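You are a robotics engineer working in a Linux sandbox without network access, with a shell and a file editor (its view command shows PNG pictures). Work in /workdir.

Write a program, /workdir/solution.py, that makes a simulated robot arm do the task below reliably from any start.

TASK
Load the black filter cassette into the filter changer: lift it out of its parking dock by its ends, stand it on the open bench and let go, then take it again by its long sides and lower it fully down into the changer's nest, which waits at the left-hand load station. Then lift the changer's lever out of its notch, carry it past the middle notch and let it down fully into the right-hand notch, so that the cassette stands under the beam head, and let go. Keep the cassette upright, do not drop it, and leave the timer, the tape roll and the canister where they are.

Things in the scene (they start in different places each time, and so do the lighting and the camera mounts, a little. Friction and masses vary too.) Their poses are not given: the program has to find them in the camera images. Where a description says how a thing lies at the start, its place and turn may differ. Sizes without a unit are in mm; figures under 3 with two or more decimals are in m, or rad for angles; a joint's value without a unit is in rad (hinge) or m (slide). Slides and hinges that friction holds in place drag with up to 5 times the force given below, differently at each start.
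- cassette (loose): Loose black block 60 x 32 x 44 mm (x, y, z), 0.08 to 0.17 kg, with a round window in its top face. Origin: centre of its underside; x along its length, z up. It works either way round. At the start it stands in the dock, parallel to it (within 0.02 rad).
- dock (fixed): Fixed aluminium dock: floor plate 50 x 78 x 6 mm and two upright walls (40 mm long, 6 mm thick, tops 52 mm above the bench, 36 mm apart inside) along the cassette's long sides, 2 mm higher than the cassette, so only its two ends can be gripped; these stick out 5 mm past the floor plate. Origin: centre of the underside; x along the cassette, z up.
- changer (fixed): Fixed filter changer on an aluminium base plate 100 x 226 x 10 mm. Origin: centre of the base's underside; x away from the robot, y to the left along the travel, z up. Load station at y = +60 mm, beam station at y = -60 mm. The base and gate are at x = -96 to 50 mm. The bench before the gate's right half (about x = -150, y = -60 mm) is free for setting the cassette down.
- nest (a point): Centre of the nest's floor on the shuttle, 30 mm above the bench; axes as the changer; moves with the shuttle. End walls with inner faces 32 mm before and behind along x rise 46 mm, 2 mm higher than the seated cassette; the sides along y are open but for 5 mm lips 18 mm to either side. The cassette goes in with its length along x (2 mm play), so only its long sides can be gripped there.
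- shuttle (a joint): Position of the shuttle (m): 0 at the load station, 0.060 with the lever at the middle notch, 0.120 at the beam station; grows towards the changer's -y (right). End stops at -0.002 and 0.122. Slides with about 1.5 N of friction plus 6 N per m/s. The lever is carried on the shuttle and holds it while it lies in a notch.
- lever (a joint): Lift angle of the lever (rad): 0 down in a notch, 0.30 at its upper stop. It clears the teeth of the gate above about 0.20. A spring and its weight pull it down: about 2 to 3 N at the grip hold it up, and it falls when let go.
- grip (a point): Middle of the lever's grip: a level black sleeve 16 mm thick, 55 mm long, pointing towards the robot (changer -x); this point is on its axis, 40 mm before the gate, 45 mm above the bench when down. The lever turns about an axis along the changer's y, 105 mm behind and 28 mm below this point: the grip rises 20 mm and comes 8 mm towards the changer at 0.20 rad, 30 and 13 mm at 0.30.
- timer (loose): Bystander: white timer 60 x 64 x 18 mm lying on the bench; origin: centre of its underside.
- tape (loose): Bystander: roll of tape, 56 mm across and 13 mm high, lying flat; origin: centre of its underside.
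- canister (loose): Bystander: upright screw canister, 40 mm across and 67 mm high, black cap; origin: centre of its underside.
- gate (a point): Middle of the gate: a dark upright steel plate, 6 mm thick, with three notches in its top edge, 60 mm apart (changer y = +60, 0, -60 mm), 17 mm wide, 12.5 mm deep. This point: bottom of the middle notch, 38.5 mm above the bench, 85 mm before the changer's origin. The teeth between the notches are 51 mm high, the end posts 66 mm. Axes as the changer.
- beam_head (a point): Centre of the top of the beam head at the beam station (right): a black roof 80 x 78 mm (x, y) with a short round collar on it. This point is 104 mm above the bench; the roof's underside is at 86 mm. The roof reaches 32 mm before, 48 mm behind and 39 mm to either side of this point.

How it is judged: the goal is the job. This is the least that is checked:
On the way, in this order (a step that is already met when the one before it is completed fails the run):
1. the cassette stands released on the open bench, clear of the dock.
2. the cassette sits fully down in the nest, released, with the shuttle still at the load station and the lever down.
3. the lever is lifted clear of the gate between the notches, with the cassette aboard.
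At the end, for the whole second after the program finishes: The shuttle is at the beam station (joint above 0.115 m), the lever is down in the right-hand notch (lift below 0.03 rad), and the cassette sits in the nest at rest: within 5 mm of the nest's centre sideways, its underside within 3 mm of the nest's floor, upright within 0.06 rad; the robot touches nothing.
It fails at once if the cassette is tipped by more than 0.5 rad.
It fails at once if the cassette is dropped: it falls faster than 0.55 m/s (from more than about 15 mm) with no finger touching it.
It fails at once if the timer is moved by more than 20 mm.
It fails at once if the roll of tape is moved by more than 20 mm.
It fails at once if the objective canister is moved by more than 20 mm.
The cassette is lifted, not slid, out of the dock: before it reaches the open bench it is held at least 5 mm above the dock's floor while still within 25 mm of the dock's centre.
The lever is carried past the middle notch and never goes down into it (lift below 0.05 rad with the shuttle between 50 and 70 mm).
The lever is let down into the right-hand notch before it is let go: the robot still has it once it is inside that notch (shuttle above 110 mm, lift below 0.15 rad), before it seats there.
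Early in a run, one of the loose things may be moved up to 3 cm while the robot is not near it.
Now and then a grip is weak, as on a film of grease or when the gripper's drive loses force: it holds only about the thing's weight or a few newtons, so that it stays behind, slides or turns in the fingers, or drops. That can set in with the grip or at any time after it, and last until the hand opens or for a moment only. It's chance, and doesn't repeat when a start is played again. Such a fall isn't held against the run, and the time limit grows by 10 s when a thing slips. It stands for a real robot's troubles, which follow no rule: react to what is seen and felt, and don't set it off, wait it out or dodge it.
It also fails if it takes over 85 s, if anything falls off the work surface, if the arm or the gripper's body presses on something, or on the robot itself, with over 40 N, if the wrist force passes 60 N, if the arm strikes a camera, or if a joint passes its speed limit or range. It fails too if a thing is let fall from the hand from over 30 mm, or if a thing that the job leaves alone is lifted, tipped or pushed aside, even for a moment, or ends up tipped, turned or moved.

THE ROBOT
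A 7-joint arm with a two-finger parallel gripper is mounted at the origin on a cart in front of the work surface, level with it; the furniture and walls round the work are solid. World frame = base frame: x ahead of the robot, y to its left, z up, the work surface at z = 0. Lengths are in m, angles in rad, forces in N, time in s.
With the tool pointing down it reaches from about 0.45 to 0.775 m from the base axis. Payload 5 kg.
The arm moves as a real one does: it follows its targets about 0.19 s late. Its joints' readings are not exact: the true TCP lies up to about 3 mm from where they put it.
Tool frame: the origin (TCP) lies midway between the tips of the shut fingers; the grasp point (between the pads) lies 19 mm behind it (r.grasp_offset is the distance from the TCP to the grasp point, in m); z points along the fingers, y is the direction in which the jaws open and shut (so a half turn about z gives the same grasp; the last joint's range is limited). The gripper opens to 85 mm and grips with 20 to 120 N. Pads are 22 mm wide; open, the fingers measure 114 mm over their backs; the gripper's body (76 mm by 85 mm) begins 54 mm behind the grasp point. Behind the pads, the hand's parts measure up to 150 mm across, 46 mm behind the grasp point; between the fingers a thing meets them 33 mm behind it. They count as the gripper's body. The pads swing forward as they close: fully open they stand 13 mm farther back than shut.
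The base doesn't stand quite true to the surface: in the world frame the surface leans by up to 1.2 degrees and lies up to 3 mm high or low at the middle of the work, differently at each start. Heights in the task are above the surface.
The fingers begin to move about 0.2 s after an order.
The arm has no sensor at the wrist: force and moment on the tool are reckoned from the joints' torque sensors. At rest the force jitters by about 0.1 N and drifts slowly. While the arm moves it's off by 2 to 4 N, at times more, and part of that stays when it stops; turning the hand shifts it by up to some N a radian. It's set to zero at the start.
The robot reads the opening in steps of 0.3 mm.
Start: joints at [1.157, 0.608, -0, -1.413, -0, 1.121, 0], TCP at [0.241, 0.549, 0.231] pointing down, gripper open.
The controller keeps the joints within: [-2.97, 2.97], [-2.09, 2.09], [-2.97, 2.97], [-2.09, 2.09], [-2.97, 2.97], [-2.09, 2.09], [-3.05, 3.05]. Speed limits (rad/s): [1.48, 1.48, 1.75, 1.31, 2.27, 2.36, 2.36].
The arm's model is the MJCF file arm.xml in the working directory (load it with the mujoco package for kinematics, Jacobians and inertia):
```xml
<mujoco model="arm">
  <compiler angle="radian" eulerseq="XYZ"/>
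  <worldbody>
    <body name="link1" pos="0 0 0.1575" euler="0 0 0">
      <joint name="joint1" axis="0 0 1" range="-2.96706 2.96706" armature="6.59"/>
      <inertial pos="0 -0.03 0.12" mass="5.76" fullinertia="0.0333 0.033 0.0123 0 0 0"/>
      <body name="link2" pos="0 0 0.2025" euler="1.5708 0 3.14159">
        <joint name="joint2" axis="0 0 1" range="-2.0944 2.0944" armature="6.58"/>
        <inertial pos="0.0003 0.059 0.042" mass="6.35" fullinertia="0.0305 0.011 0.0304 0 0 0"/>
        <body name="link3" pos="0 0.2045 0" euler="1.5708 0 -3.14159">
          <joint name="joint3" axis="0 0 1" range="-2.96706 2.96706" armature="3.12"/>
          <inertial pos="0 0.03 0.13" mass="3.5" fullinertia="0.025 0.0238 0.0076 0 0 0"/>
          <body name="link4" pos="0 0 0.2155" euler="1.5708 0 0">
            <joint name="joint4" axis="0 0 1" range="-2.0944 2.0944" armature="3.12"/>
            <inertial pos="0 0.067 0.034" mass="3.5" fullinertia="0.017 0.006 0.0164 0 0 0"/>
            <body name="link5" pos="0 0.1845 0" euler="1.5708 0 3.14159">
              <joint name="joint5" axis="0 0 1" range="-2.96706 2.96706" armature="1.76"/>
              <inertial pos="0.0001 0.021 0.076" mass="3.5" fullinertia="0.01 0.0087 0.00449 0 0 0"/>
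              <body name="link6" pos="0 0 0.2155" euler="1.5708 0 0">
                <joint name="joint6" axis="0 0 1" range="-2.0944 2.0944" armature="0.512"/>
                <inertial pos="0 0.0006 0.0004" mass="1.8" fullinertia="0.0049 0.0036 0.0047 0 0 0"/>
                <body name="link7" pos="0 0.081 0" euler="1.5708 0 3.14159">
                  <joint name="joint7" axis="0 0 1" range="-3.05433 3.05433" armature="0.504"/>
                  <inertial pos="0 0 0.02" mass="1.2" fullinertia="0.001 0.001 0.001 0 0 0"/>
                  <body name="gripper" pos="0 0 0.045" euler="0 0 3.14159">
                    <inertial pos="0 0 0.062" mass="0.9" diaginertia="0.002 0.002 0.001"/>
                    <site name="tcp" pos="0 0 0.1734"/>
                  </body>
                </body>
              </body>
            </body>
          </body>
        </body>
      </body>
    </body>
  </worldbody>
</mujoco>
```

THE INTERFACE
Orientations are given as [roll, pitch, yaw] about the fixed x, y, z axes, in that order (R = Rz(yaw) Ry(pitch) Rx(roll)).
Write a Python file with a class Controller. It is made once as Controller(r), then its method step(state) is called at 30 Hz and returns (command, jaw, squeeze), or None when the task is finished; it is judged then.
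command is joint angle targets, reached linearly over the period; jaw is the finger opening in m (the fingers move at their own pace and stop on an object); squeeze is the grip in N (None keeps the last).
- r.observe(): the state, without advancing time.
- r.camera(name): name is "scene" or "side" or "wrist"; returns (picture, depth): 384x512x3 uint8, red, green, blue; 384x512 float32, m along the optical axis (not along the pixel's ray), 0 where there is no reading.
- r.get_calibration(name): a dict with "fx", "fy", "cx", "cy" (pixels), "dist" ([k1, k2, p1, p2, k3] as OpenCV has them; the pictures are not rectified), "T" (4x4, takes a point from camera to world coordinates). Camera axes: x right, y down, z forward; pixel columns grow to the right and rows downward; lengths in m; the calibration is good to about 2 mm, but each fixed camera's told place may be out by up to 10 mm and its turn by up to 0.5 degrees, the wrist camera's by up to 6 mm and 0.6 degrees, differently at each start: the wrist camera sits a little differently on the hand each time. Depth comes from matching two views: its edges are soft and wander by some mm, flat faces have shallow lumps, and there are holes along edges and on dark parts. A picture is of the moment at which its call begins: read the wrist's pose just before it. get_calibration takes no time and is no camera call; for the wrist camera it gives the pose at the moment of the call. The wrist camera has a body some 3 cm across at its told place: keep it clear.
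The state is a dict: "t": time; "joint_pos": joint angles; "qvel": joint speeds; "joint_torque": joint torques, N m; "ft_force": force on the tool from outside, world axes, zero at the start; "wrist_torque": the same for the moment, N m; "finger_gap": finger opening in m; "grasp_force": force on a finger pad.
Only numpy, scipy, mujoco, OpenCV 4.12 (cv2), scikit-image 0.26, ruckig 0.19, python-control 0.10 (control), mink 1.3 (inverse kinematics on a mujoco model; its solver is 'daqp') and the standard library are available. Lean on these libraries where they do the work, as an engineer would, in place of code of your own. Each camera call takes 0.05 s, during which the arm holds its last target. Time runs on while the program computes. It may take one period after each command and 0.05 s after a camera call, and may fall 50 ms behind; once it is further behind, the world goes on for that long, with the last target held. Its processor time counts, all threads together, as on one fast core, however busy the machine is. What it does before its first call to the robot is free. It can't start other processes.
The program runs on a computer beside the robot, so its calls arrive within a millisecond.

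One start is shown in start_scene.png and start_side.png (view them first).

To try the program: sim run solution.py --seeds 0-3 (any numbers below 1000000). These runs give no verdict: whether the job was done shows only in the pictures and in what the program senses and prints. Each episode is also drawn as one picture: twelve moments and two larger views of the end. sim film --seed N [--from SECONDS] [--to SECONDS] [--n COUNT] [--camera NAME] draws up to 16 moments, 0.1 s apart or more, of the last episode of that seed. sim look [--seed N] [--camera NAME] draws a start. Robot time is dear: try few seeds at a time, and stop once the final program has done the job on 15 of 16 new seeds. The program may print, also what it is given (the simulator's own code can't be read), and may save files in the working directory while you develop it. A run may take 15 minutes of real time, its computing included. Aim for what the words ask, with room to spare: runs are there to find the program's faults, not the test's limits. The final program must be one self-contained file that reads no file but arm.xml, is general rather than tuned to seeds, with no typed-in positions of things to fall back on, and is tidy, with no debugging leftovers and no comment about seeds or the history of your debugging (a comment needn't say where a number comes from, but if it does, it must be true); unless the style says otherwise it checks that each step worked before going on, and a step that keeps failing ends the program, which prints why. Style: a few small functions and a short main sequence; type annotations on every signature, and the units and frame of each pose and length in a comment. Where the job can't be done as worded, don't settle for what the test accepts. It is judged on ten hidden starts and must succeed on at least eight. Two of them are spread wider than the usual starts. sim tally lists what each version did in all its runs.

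View /workdir/start_scene.png

View /workdir/start_side.png

```bash
cd /workdir; ls -la; sim --help; sim run --help; sim look --help; sim film --help; nproc; python -V
```

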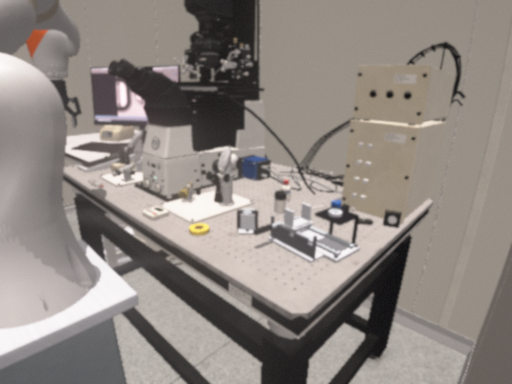

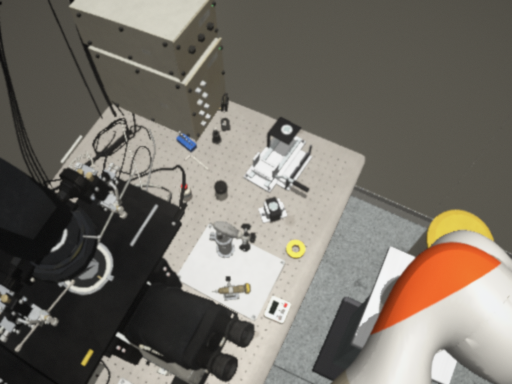

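```text
total 548
drwxr-xr-x  3 agent agent   4096 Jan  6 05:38 .
drwxr-xr-x 23 root  root    4096 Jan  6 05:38 ..
-rw-r--r--  1 agent agent   2247 Jan  1  1970 arm.xml
drwxr-xr-x  2 agent agent   4096 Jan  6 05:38 pics
-rw-r--r--  1 agent agent 284257 Jan  1  1970 start_scene.png
-rw-r--r--  1 agent agent 257433 Jan  1  1970 start_side.png
usage: sim [-h] {run,look,film,tally} ...

positional arguments:
  {run,look,film,tally}

options:
  -h, --help            show this help message and exit
usage: sim run [-h] [--seeds SEEDS] [--film] program

positional arguments:
  program

options:
  -h, --help     show this help message and exit
  --seeds SEEDS
  --film
usage: sim look [-h] [--seed SEED] [--camera CAMERA]

options:
  -h, --help       show this help message and exit
  --seed SEED
  --camera CAMERA
usage: sim film [-h] [--seed SEED] [--from START] [--to STOP] [--n N]
                [--camera CAMERA]

options:
  -h, --help       show this help message and exit
  --seed SEED
  --from START
  --to STOP
  --n N
  --camera CAMERA
4
Python 3.13.15
```

```bash
cd /workdir; mkdir -p dev; cat > dev/p0.py <<'E'
import numpy as np, pickle, time
class Controller:
    def __init__(s,r):
        s.r=r
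        st=r.observe(); print(st, r.grasp_offset, dir(r))
        d={}
        for n in ["scene","side","wrist"]:
            c=r.get_calibration(n); d[n]=(c,)+tuple(r.camera(n)); print(n,c)
        pickle.dump(d,open(f"dev/s_{int(time.time()*1000)}.pkl","wb"))
    def step(s,st): return None
E
sim run dev/p0.py --seeds 0-3; ls dev pics; sim look --seed 1 --camera wrist; sim tally
```

```text
seed 0: ran (1.45 s)
  peaks (forces smoothed over 0.04 s; joint_speed as a share of its limit): {'wrist_N': 0.02, 'joint_speed': 0.0}
  printed:
    {'t': 0.0, 'joint_pos': array([ 1.15697118e+00,  6.07784077e-01,  5.54722268e-05, -1.41318853e+00,
           -7.62744160e-08,  1.12052506e+00,  5.46474425e-05]), 'qvel': array([-1.54772965e-03, -6.60406733e-04, -1.56075762e-03, -9.26136885e-05,
            9.82763986e-04,  2.78008940e-03,  1.12085395e-04]), 'joint_torque': array([-3.07503002e-01, -5.86145111e+01, -6.46710545e-01,  2.37170713e+01,
           -6.48623676e-01,  3.52188613e-02,  7.51058134e-03]), 'ft_force': array([0., 0., 0.]), 'wrist_torque': array([-0.00213898, -0.00138357, -0.00321736]), 'grasp_force': 0.0, 'finger_gap': 0.08556} 0.0187 ['Unreachable', '__class__', '__delattr__', '__dict__', '__dir__', '__doc__', '__eq__', '__format__', '__ge__', '__getattribute__', '__getstate__', '__gt__', '__hash__', '__init__', '__init_subclass__', '__le__', '__lt__', '__module__', '__ne__', '__new__', '__reduce__', '__reduce_ex__', '__repr__', '__setattr__', '__sizeof__', '__str__', '__subclasshook__', '__weakref__', 'camera', 'get_calibration', 'grasp_offset', 'observe']
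    scene {'fx': 306.21821477094863, 'fy': 306.21821477094863, 'cx': 257.2168082109119, 'cy': 195.23566339389242, 'dist': array([-0.07766452,  0.        ,  0.        ,  0.        ,  0.        ]), 'T': array([[ 0.67159158, -0.25108466,  0.69708051, -0.06894914],
           [-0.73969066, -0.17300324,  0.65032884, -0.68314597],
           [-0.0426904 , -0.95237932, -0.3019125 ,  0.36005998],
           [ 0.        ,  0.        ,  0.        ,  1.        ]])}
    side {'fx': 457.9237060547017, 'fy': 457.9237060547017, 'cx': 255.15081294236484, 'cy': 190.93693719576487, 'dist': array([-0.17955011,  0.        ,  0.        ,  0.        ,  0.        ]), 'T': array([[-0.90134568, -0.38130878,  0.20537666,  0.27749889],
           [-0.43302301,  0.80238219, -0.41069927,  0.44177095],
           [-0.00818734, -0.45911484, -0.8883392 ,  1.26078277],
           [ 0.        ,  0.        ,  0.        ,  1.        ]])}
    wrist {'fx': 342.417516332011, 'fy': 342.417516332011, 'cx': 256.79961506621953, 'cy': 194.37123027760063, 'dist': array([-0.07092957,  0.        ,  0.        ,  0.        ,  0.        ]), 'T': array([[ 9.15597046e-01, -3.80935417e-01, -1.28725509e-01,
             2.83465634e-01],
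           [-4.02096616e-01, -8.66931904e-01, -2.94529093e-01,
             6.21171580e-01],
           [ 6.00312179e-04,  3.21430059e-01, -9.46933132e-01,
             3.73197252e-01],
           [ 0.00000000e+00,  0.00000000e+00,  0.00000000e+00,
             1.00000000e+00]])}
seed 1: ran (1.45 s)
  peaks (forces smoothed over 0.04 s; joint_speed as a share of its limit): {'wrist_N': 0.02, 'joint_speed': 0.0}
  printed:
    {'t': 0.0, 'joint_pos': array([ 1.15700623e+00,  6.07816149e-01,  6.59857235e-06, -1.41322358e+00,
            9.76296099e-06,  1.12061765e+00, -1.45753939e-05]), 'qvel': array([-0.00142826,  0.00012943,  0.00170347,  0.00179487,  0.00088339,
            0.00144392,  0.00078815]), 'joint_torque': array([-8.89765165e-01, -5.79816490e+01, -9.07394181e-01,  2.39801877e+01,
           -6.71393483e-01, -1.10052886e-02,  7.44463183e-03]), 'ft_force': array([0., 0., 0.]), 'wrist_torque': array([ 0.00317492, -0.00726408,  0.00214915]), 'grasp_force': 0.0, 'finger_gap': 0.08556} 0.0187 ['Unreachable', '__class__', '__delattr__', '__dict__', '__dir__', '__doc__', '__eq__', '__format__', '__ge__', '__getattribute__', '__getstate__', '__gt__', '__hash__', '__init__', '__init_subclass__', '__le__', '__lt__', '__module__', '__ne__', '__new__', '__reduce__', '__reduce_ex__', '__repr__', '__setattr__', '__sizeof__', '__str__', '__subclasshook__', '__weakref__', 'camera', 'get_calibration', 'grasp_offset', 'observe']
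    scene {'fx': 306.21821477094863, 'fy': 306.21821477094863, 'cx': 257.2168082109119, 'cy': 195.23566339389242, 'dist': array([-0.07766452,  0.        ,  0.        ,  0.        ,  0.        ]), 'T': array([[ 0.67430073, -0.24791366,  0.69559855, -0.04508143],
           [-0.73830431, -0.20718322,  0.64185813, -0.65914755],
           [-0.01500905, -0.94636881, -0.32273952,  0.37318786],
           [ 0.        ,  0.        ,  0.        ,  1.        ]])}
    side {'fx': 457.9237060547017, 'fy': 457.9237060547017, 'cx': 255.15081294236484, 'cy': 190.93693719576487, 'dist': array([-0.17955011,  0.        ,  0.        ,  0.        ,  0.        ]), 'T': array([[-0.91465977, -0.36535032,  0.17296429,  0.31592273],
           [-0.40395404,  0.81049172, -0.42417485,  0.46174845],
           [ 0.01478629, -0.45784529, -0.88890891,  1.27921603],
           [ 0.        ,  0.        ,  0.        ,  1.        ]])}
    wrist {'fx': 342.417516332011, 'fy': 342.417516332011, 'cx': 256.79961506621953, 'cy': 194.37123027760063, 'dist': array([-0.07092957,  0.        ,  0.        ,  0.        ,  0.        ]), 'T': array([[ 9.15597070e-01, -3.80935439e-01, -1.28725279e-01,
             2.83462071e-01],
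           [-4.02096563e-01, -8.66932031e-01, -2.94528791e-01,
             6.21174090e-01],
           [ 6.00386254e-04,  3.21429690e-01, -9.46933257e-01,
             3.73202212e-01],
           [ 0.00000000e+00,  0.00000000e+00,  0.00000000e+00,
             1.00000000e+00]])}
seed 2: ran (1.45 s)
  peaks (forces smoothed over 0.04 s; joint_speed as a share of its limit): {'wrist_N': 0.03, 'joint_speed': 0.0}
  printed:
    {'t': 0.0, 'joint_pos': array([ 1.15705322e+00,  6.07817331e-01,  2.89182035e-05, -1.41319189e+00,
           -2.83936035e-05,  1.12064589e+00,  8.77074983e-06]), 'qvel': array([ 0.00107788,  0.00025142,  0.0011638 , -0.00144343,  0.0008804 ,
            0.00045259,  0.00026303]), 'joint_torque': array([-1.64468760e-01, -5.87531779e+01, -5.89280912e-01,  2.36583109e+01,
           -6.39034615e-01,  4.69742049e-02, -1.33469254e-03]), 'ft_force': array([0., 0., 0.]), 'wrist_torque': array([ 0.00079959,  0.00417153, -0.00227197]), 'grasp_force': 0.0, 'finger_gap': 0.08556} 0.0187 ['Unreachable', '__class__', '__delattr__', '__dict__', '__dir__', '__doc__', '__eq__', '__format__', '__ge__', '__getattribute__', '__getstate__', '__gt__', '__hash__', '__init__', '__init_subclass__', '__le__', '__lt__', '__module__', '__ne__', '__new__', '__reduce__', '__reduce_ex__', '__repr__', '__setattr__', '__sizeof__', '__str__', '__subclasshook__', '__weakref__', 'camera', 'get_calibration', 'grasp_offset', 'observe']
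    scene {'fx': 306.21821477094863, 'fy': 306.21821477094863, 'cx': 257.2168082109119, 'cy': 195.23566339389242, 'dist': array([-0.07766452,  0.        ,  0.        ,  0.        ,  0.        ]), 'T': array([[ 0.67584037, -0.23067353,  0.70002108, -0.0762998 ],
           [-0.7370154 , -0.20257126,  0.64480477, -0.68121164],
           [-0.00693524, -0.95171141, -0.30691578,  0.3573546 ],
           [ 0.        ,  0.        ,  0.        ,  1.        ]])}
    side {'fx': 457.9237060547017, 'fy': 457.9237060547017, 'cx': 255.15081294236484, 'cy': 190.93693719576487, 'dist': array([-0.17955011,  0.        ,  0.        ,  0.        ,  0.        ]), 'T': array([[-0.89700395, -0.3851539 ,  0.21688795,  0.29645714],
           [-0.44124316,  0.80934614, -0.38763811,  0.44007452],
           [-0.02623709, -0.44341324, -0.89593321,  1.27743042],
           [ 0.        ,  0.        ,  0.        ,  1.        ]])}
    wrist {'fx': 342.417516332011, 'fy': 342.417516332011, 'cx': 256.79961506621953, 'cy': 194.37123027760063, 'dist': array([-0.07092957,  0.        ,  0.        ,  0.        ,  0.        ]), 'T': array([[ 9.15597082e-01, -3.80935372e-01, -1.28725390e-01,
             2.83453537e-01],
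           [-4.02096535e-01, -8.66932013e-01, -2.94528879e-01,
             6.21169683e-01],
           [ 6.00306376e-04,  3.21429816e-01, -9.46933215e-01,
             3.73207937e-01],
           [ 0.00000000e+00,  0.00000000e+00,  0.00000000e+00,
             1.00000000e+00]])}
seed 3: ran (1.45 s)
  peaks (forces smoothed over 0.04 s; joint_speed as a share of its limit): {'wrist_N': 0.03, 'joint_speed': 0.0}
  printed:
    {'t': 0.0, 'joint_pos': array([ 1.15701935e+00,  6.07811035e-01, -5.88761350e-06, -1.41319586e+00,
            5.69983602e-05,  1.12059957e+00,  1.96743700e-05]), 'qvel': array([ 0.00012276,  0.00112485, -0.00053074, -0.00106561, -0.00016933,
           -0.00210049, -0.00011136]), 'joint_torque': array([ 9.06130233e-01, -5.87123918e+01, -7.75973819e-02,  2.36613831e+01,
           -5.93875644e-01,  4.91395186e-02,  9.20310769e-03]), 'ft_force': array([0., 0., 0.]), 'wrist_torque': array([-0.00211305, -0.00293752, -0.00449198]), 'grasp_force': 0.0, 'finger_gap': 0.08556} 0.0187 ['Unreachable', '__class__', '__delattr__', '__dict__', '__dir__', '__doc__', '__eq__', '__format__', '__ge__', '__getattribute__', '__getstate__', '__gt__', '__hash__', '__init__', '__init_subclass__', '__le__', '__lt__', '__module__', '__ne__', '__new__', '__reduce__', '__reduce_ex__', '__repr__', '__setattr__', '__sizeof__', '__str__', '__subclasshook__', '__weakref__', 'camera', 'get_calibration', 'grasp_offset', 'observe']
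    scene {'fx': 306.21821477094863, 'fy': 306.21821477094863, 'cx': 257.2168082109119, 'cy': 195.23566339389242, 'dist': array([-0.07766452,  0.        ,  0.        ,  0.        ,  0.        ]), 'T': array([[ 0.69708599, -0.18604662,  0.6924289 , -0.07137255],
           [-0.71605975, -0.22976251,  0.65914158, -0.66569093],
           [ 0.03646314, -0.95529882, -0.29338472,  0.3547412 ],
           [ 0.        ,  0.        ,  0.        ,  1.        ]])}
    side {'fx': 457.9237060547017, 'fy': 457.9237060547017, 'cx': 255.15081294236484, 'cy': 190.93693719576487, 'dist': array([-0.17955011,  0.        ,  0.        ,  0.        ,  0.        ]), 'T': array([[-0.86567284, -0.44180928,  0.23540412,  0.25144634],
           [-0.5005872 ,  0.76846094, -0.39859784,  0.44979734],
           [-0.00479465, -0.46289561, -0.88639983,  1.26374072],
           [ 0.        ,  0.        ,  0.        ,  1.        ]])}
    wrist {'fx': 342.417516332011, 'fy': 342.417516332011, 'cx': 256.79961506621953, 'cy': 194.37123027760063, 'dist': array([-0.07092957,  0.        ,  0.        ,  0.        ,  0.        ]), 'T': array([[ 9.15597037e-01, -3.80935451e-01, -1.28725471e-01,
             2.83462432e-01],
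           [-4.02096636e-01, -8.66931918e-01, -2.94529022e-01,
             6.21171647e-01],
           [ 6.00325959e-04,  3.21429979e-01, -9.46933159e-01,
             3.73200509e-01],
           [ 0.00000000e+00,  0.00000000e+00,  0.00000000e+00,
             1.00000000e+00]])}
4 run
dev:
p0.py
s_1799213939605.pkl
s_1799213939615.pkl
s_1799213939616.pkl
s_1799213939697.pkl

pics:
picture: /workdir/pics/look_1.png
version 1, dev/p0.py: 4 runs, on seeds 0-3; peak wrist force 0 N, highest fall 0 mm, largest shift of a thing to be left alone 0 mm
The program as it stands hasn't run.
```

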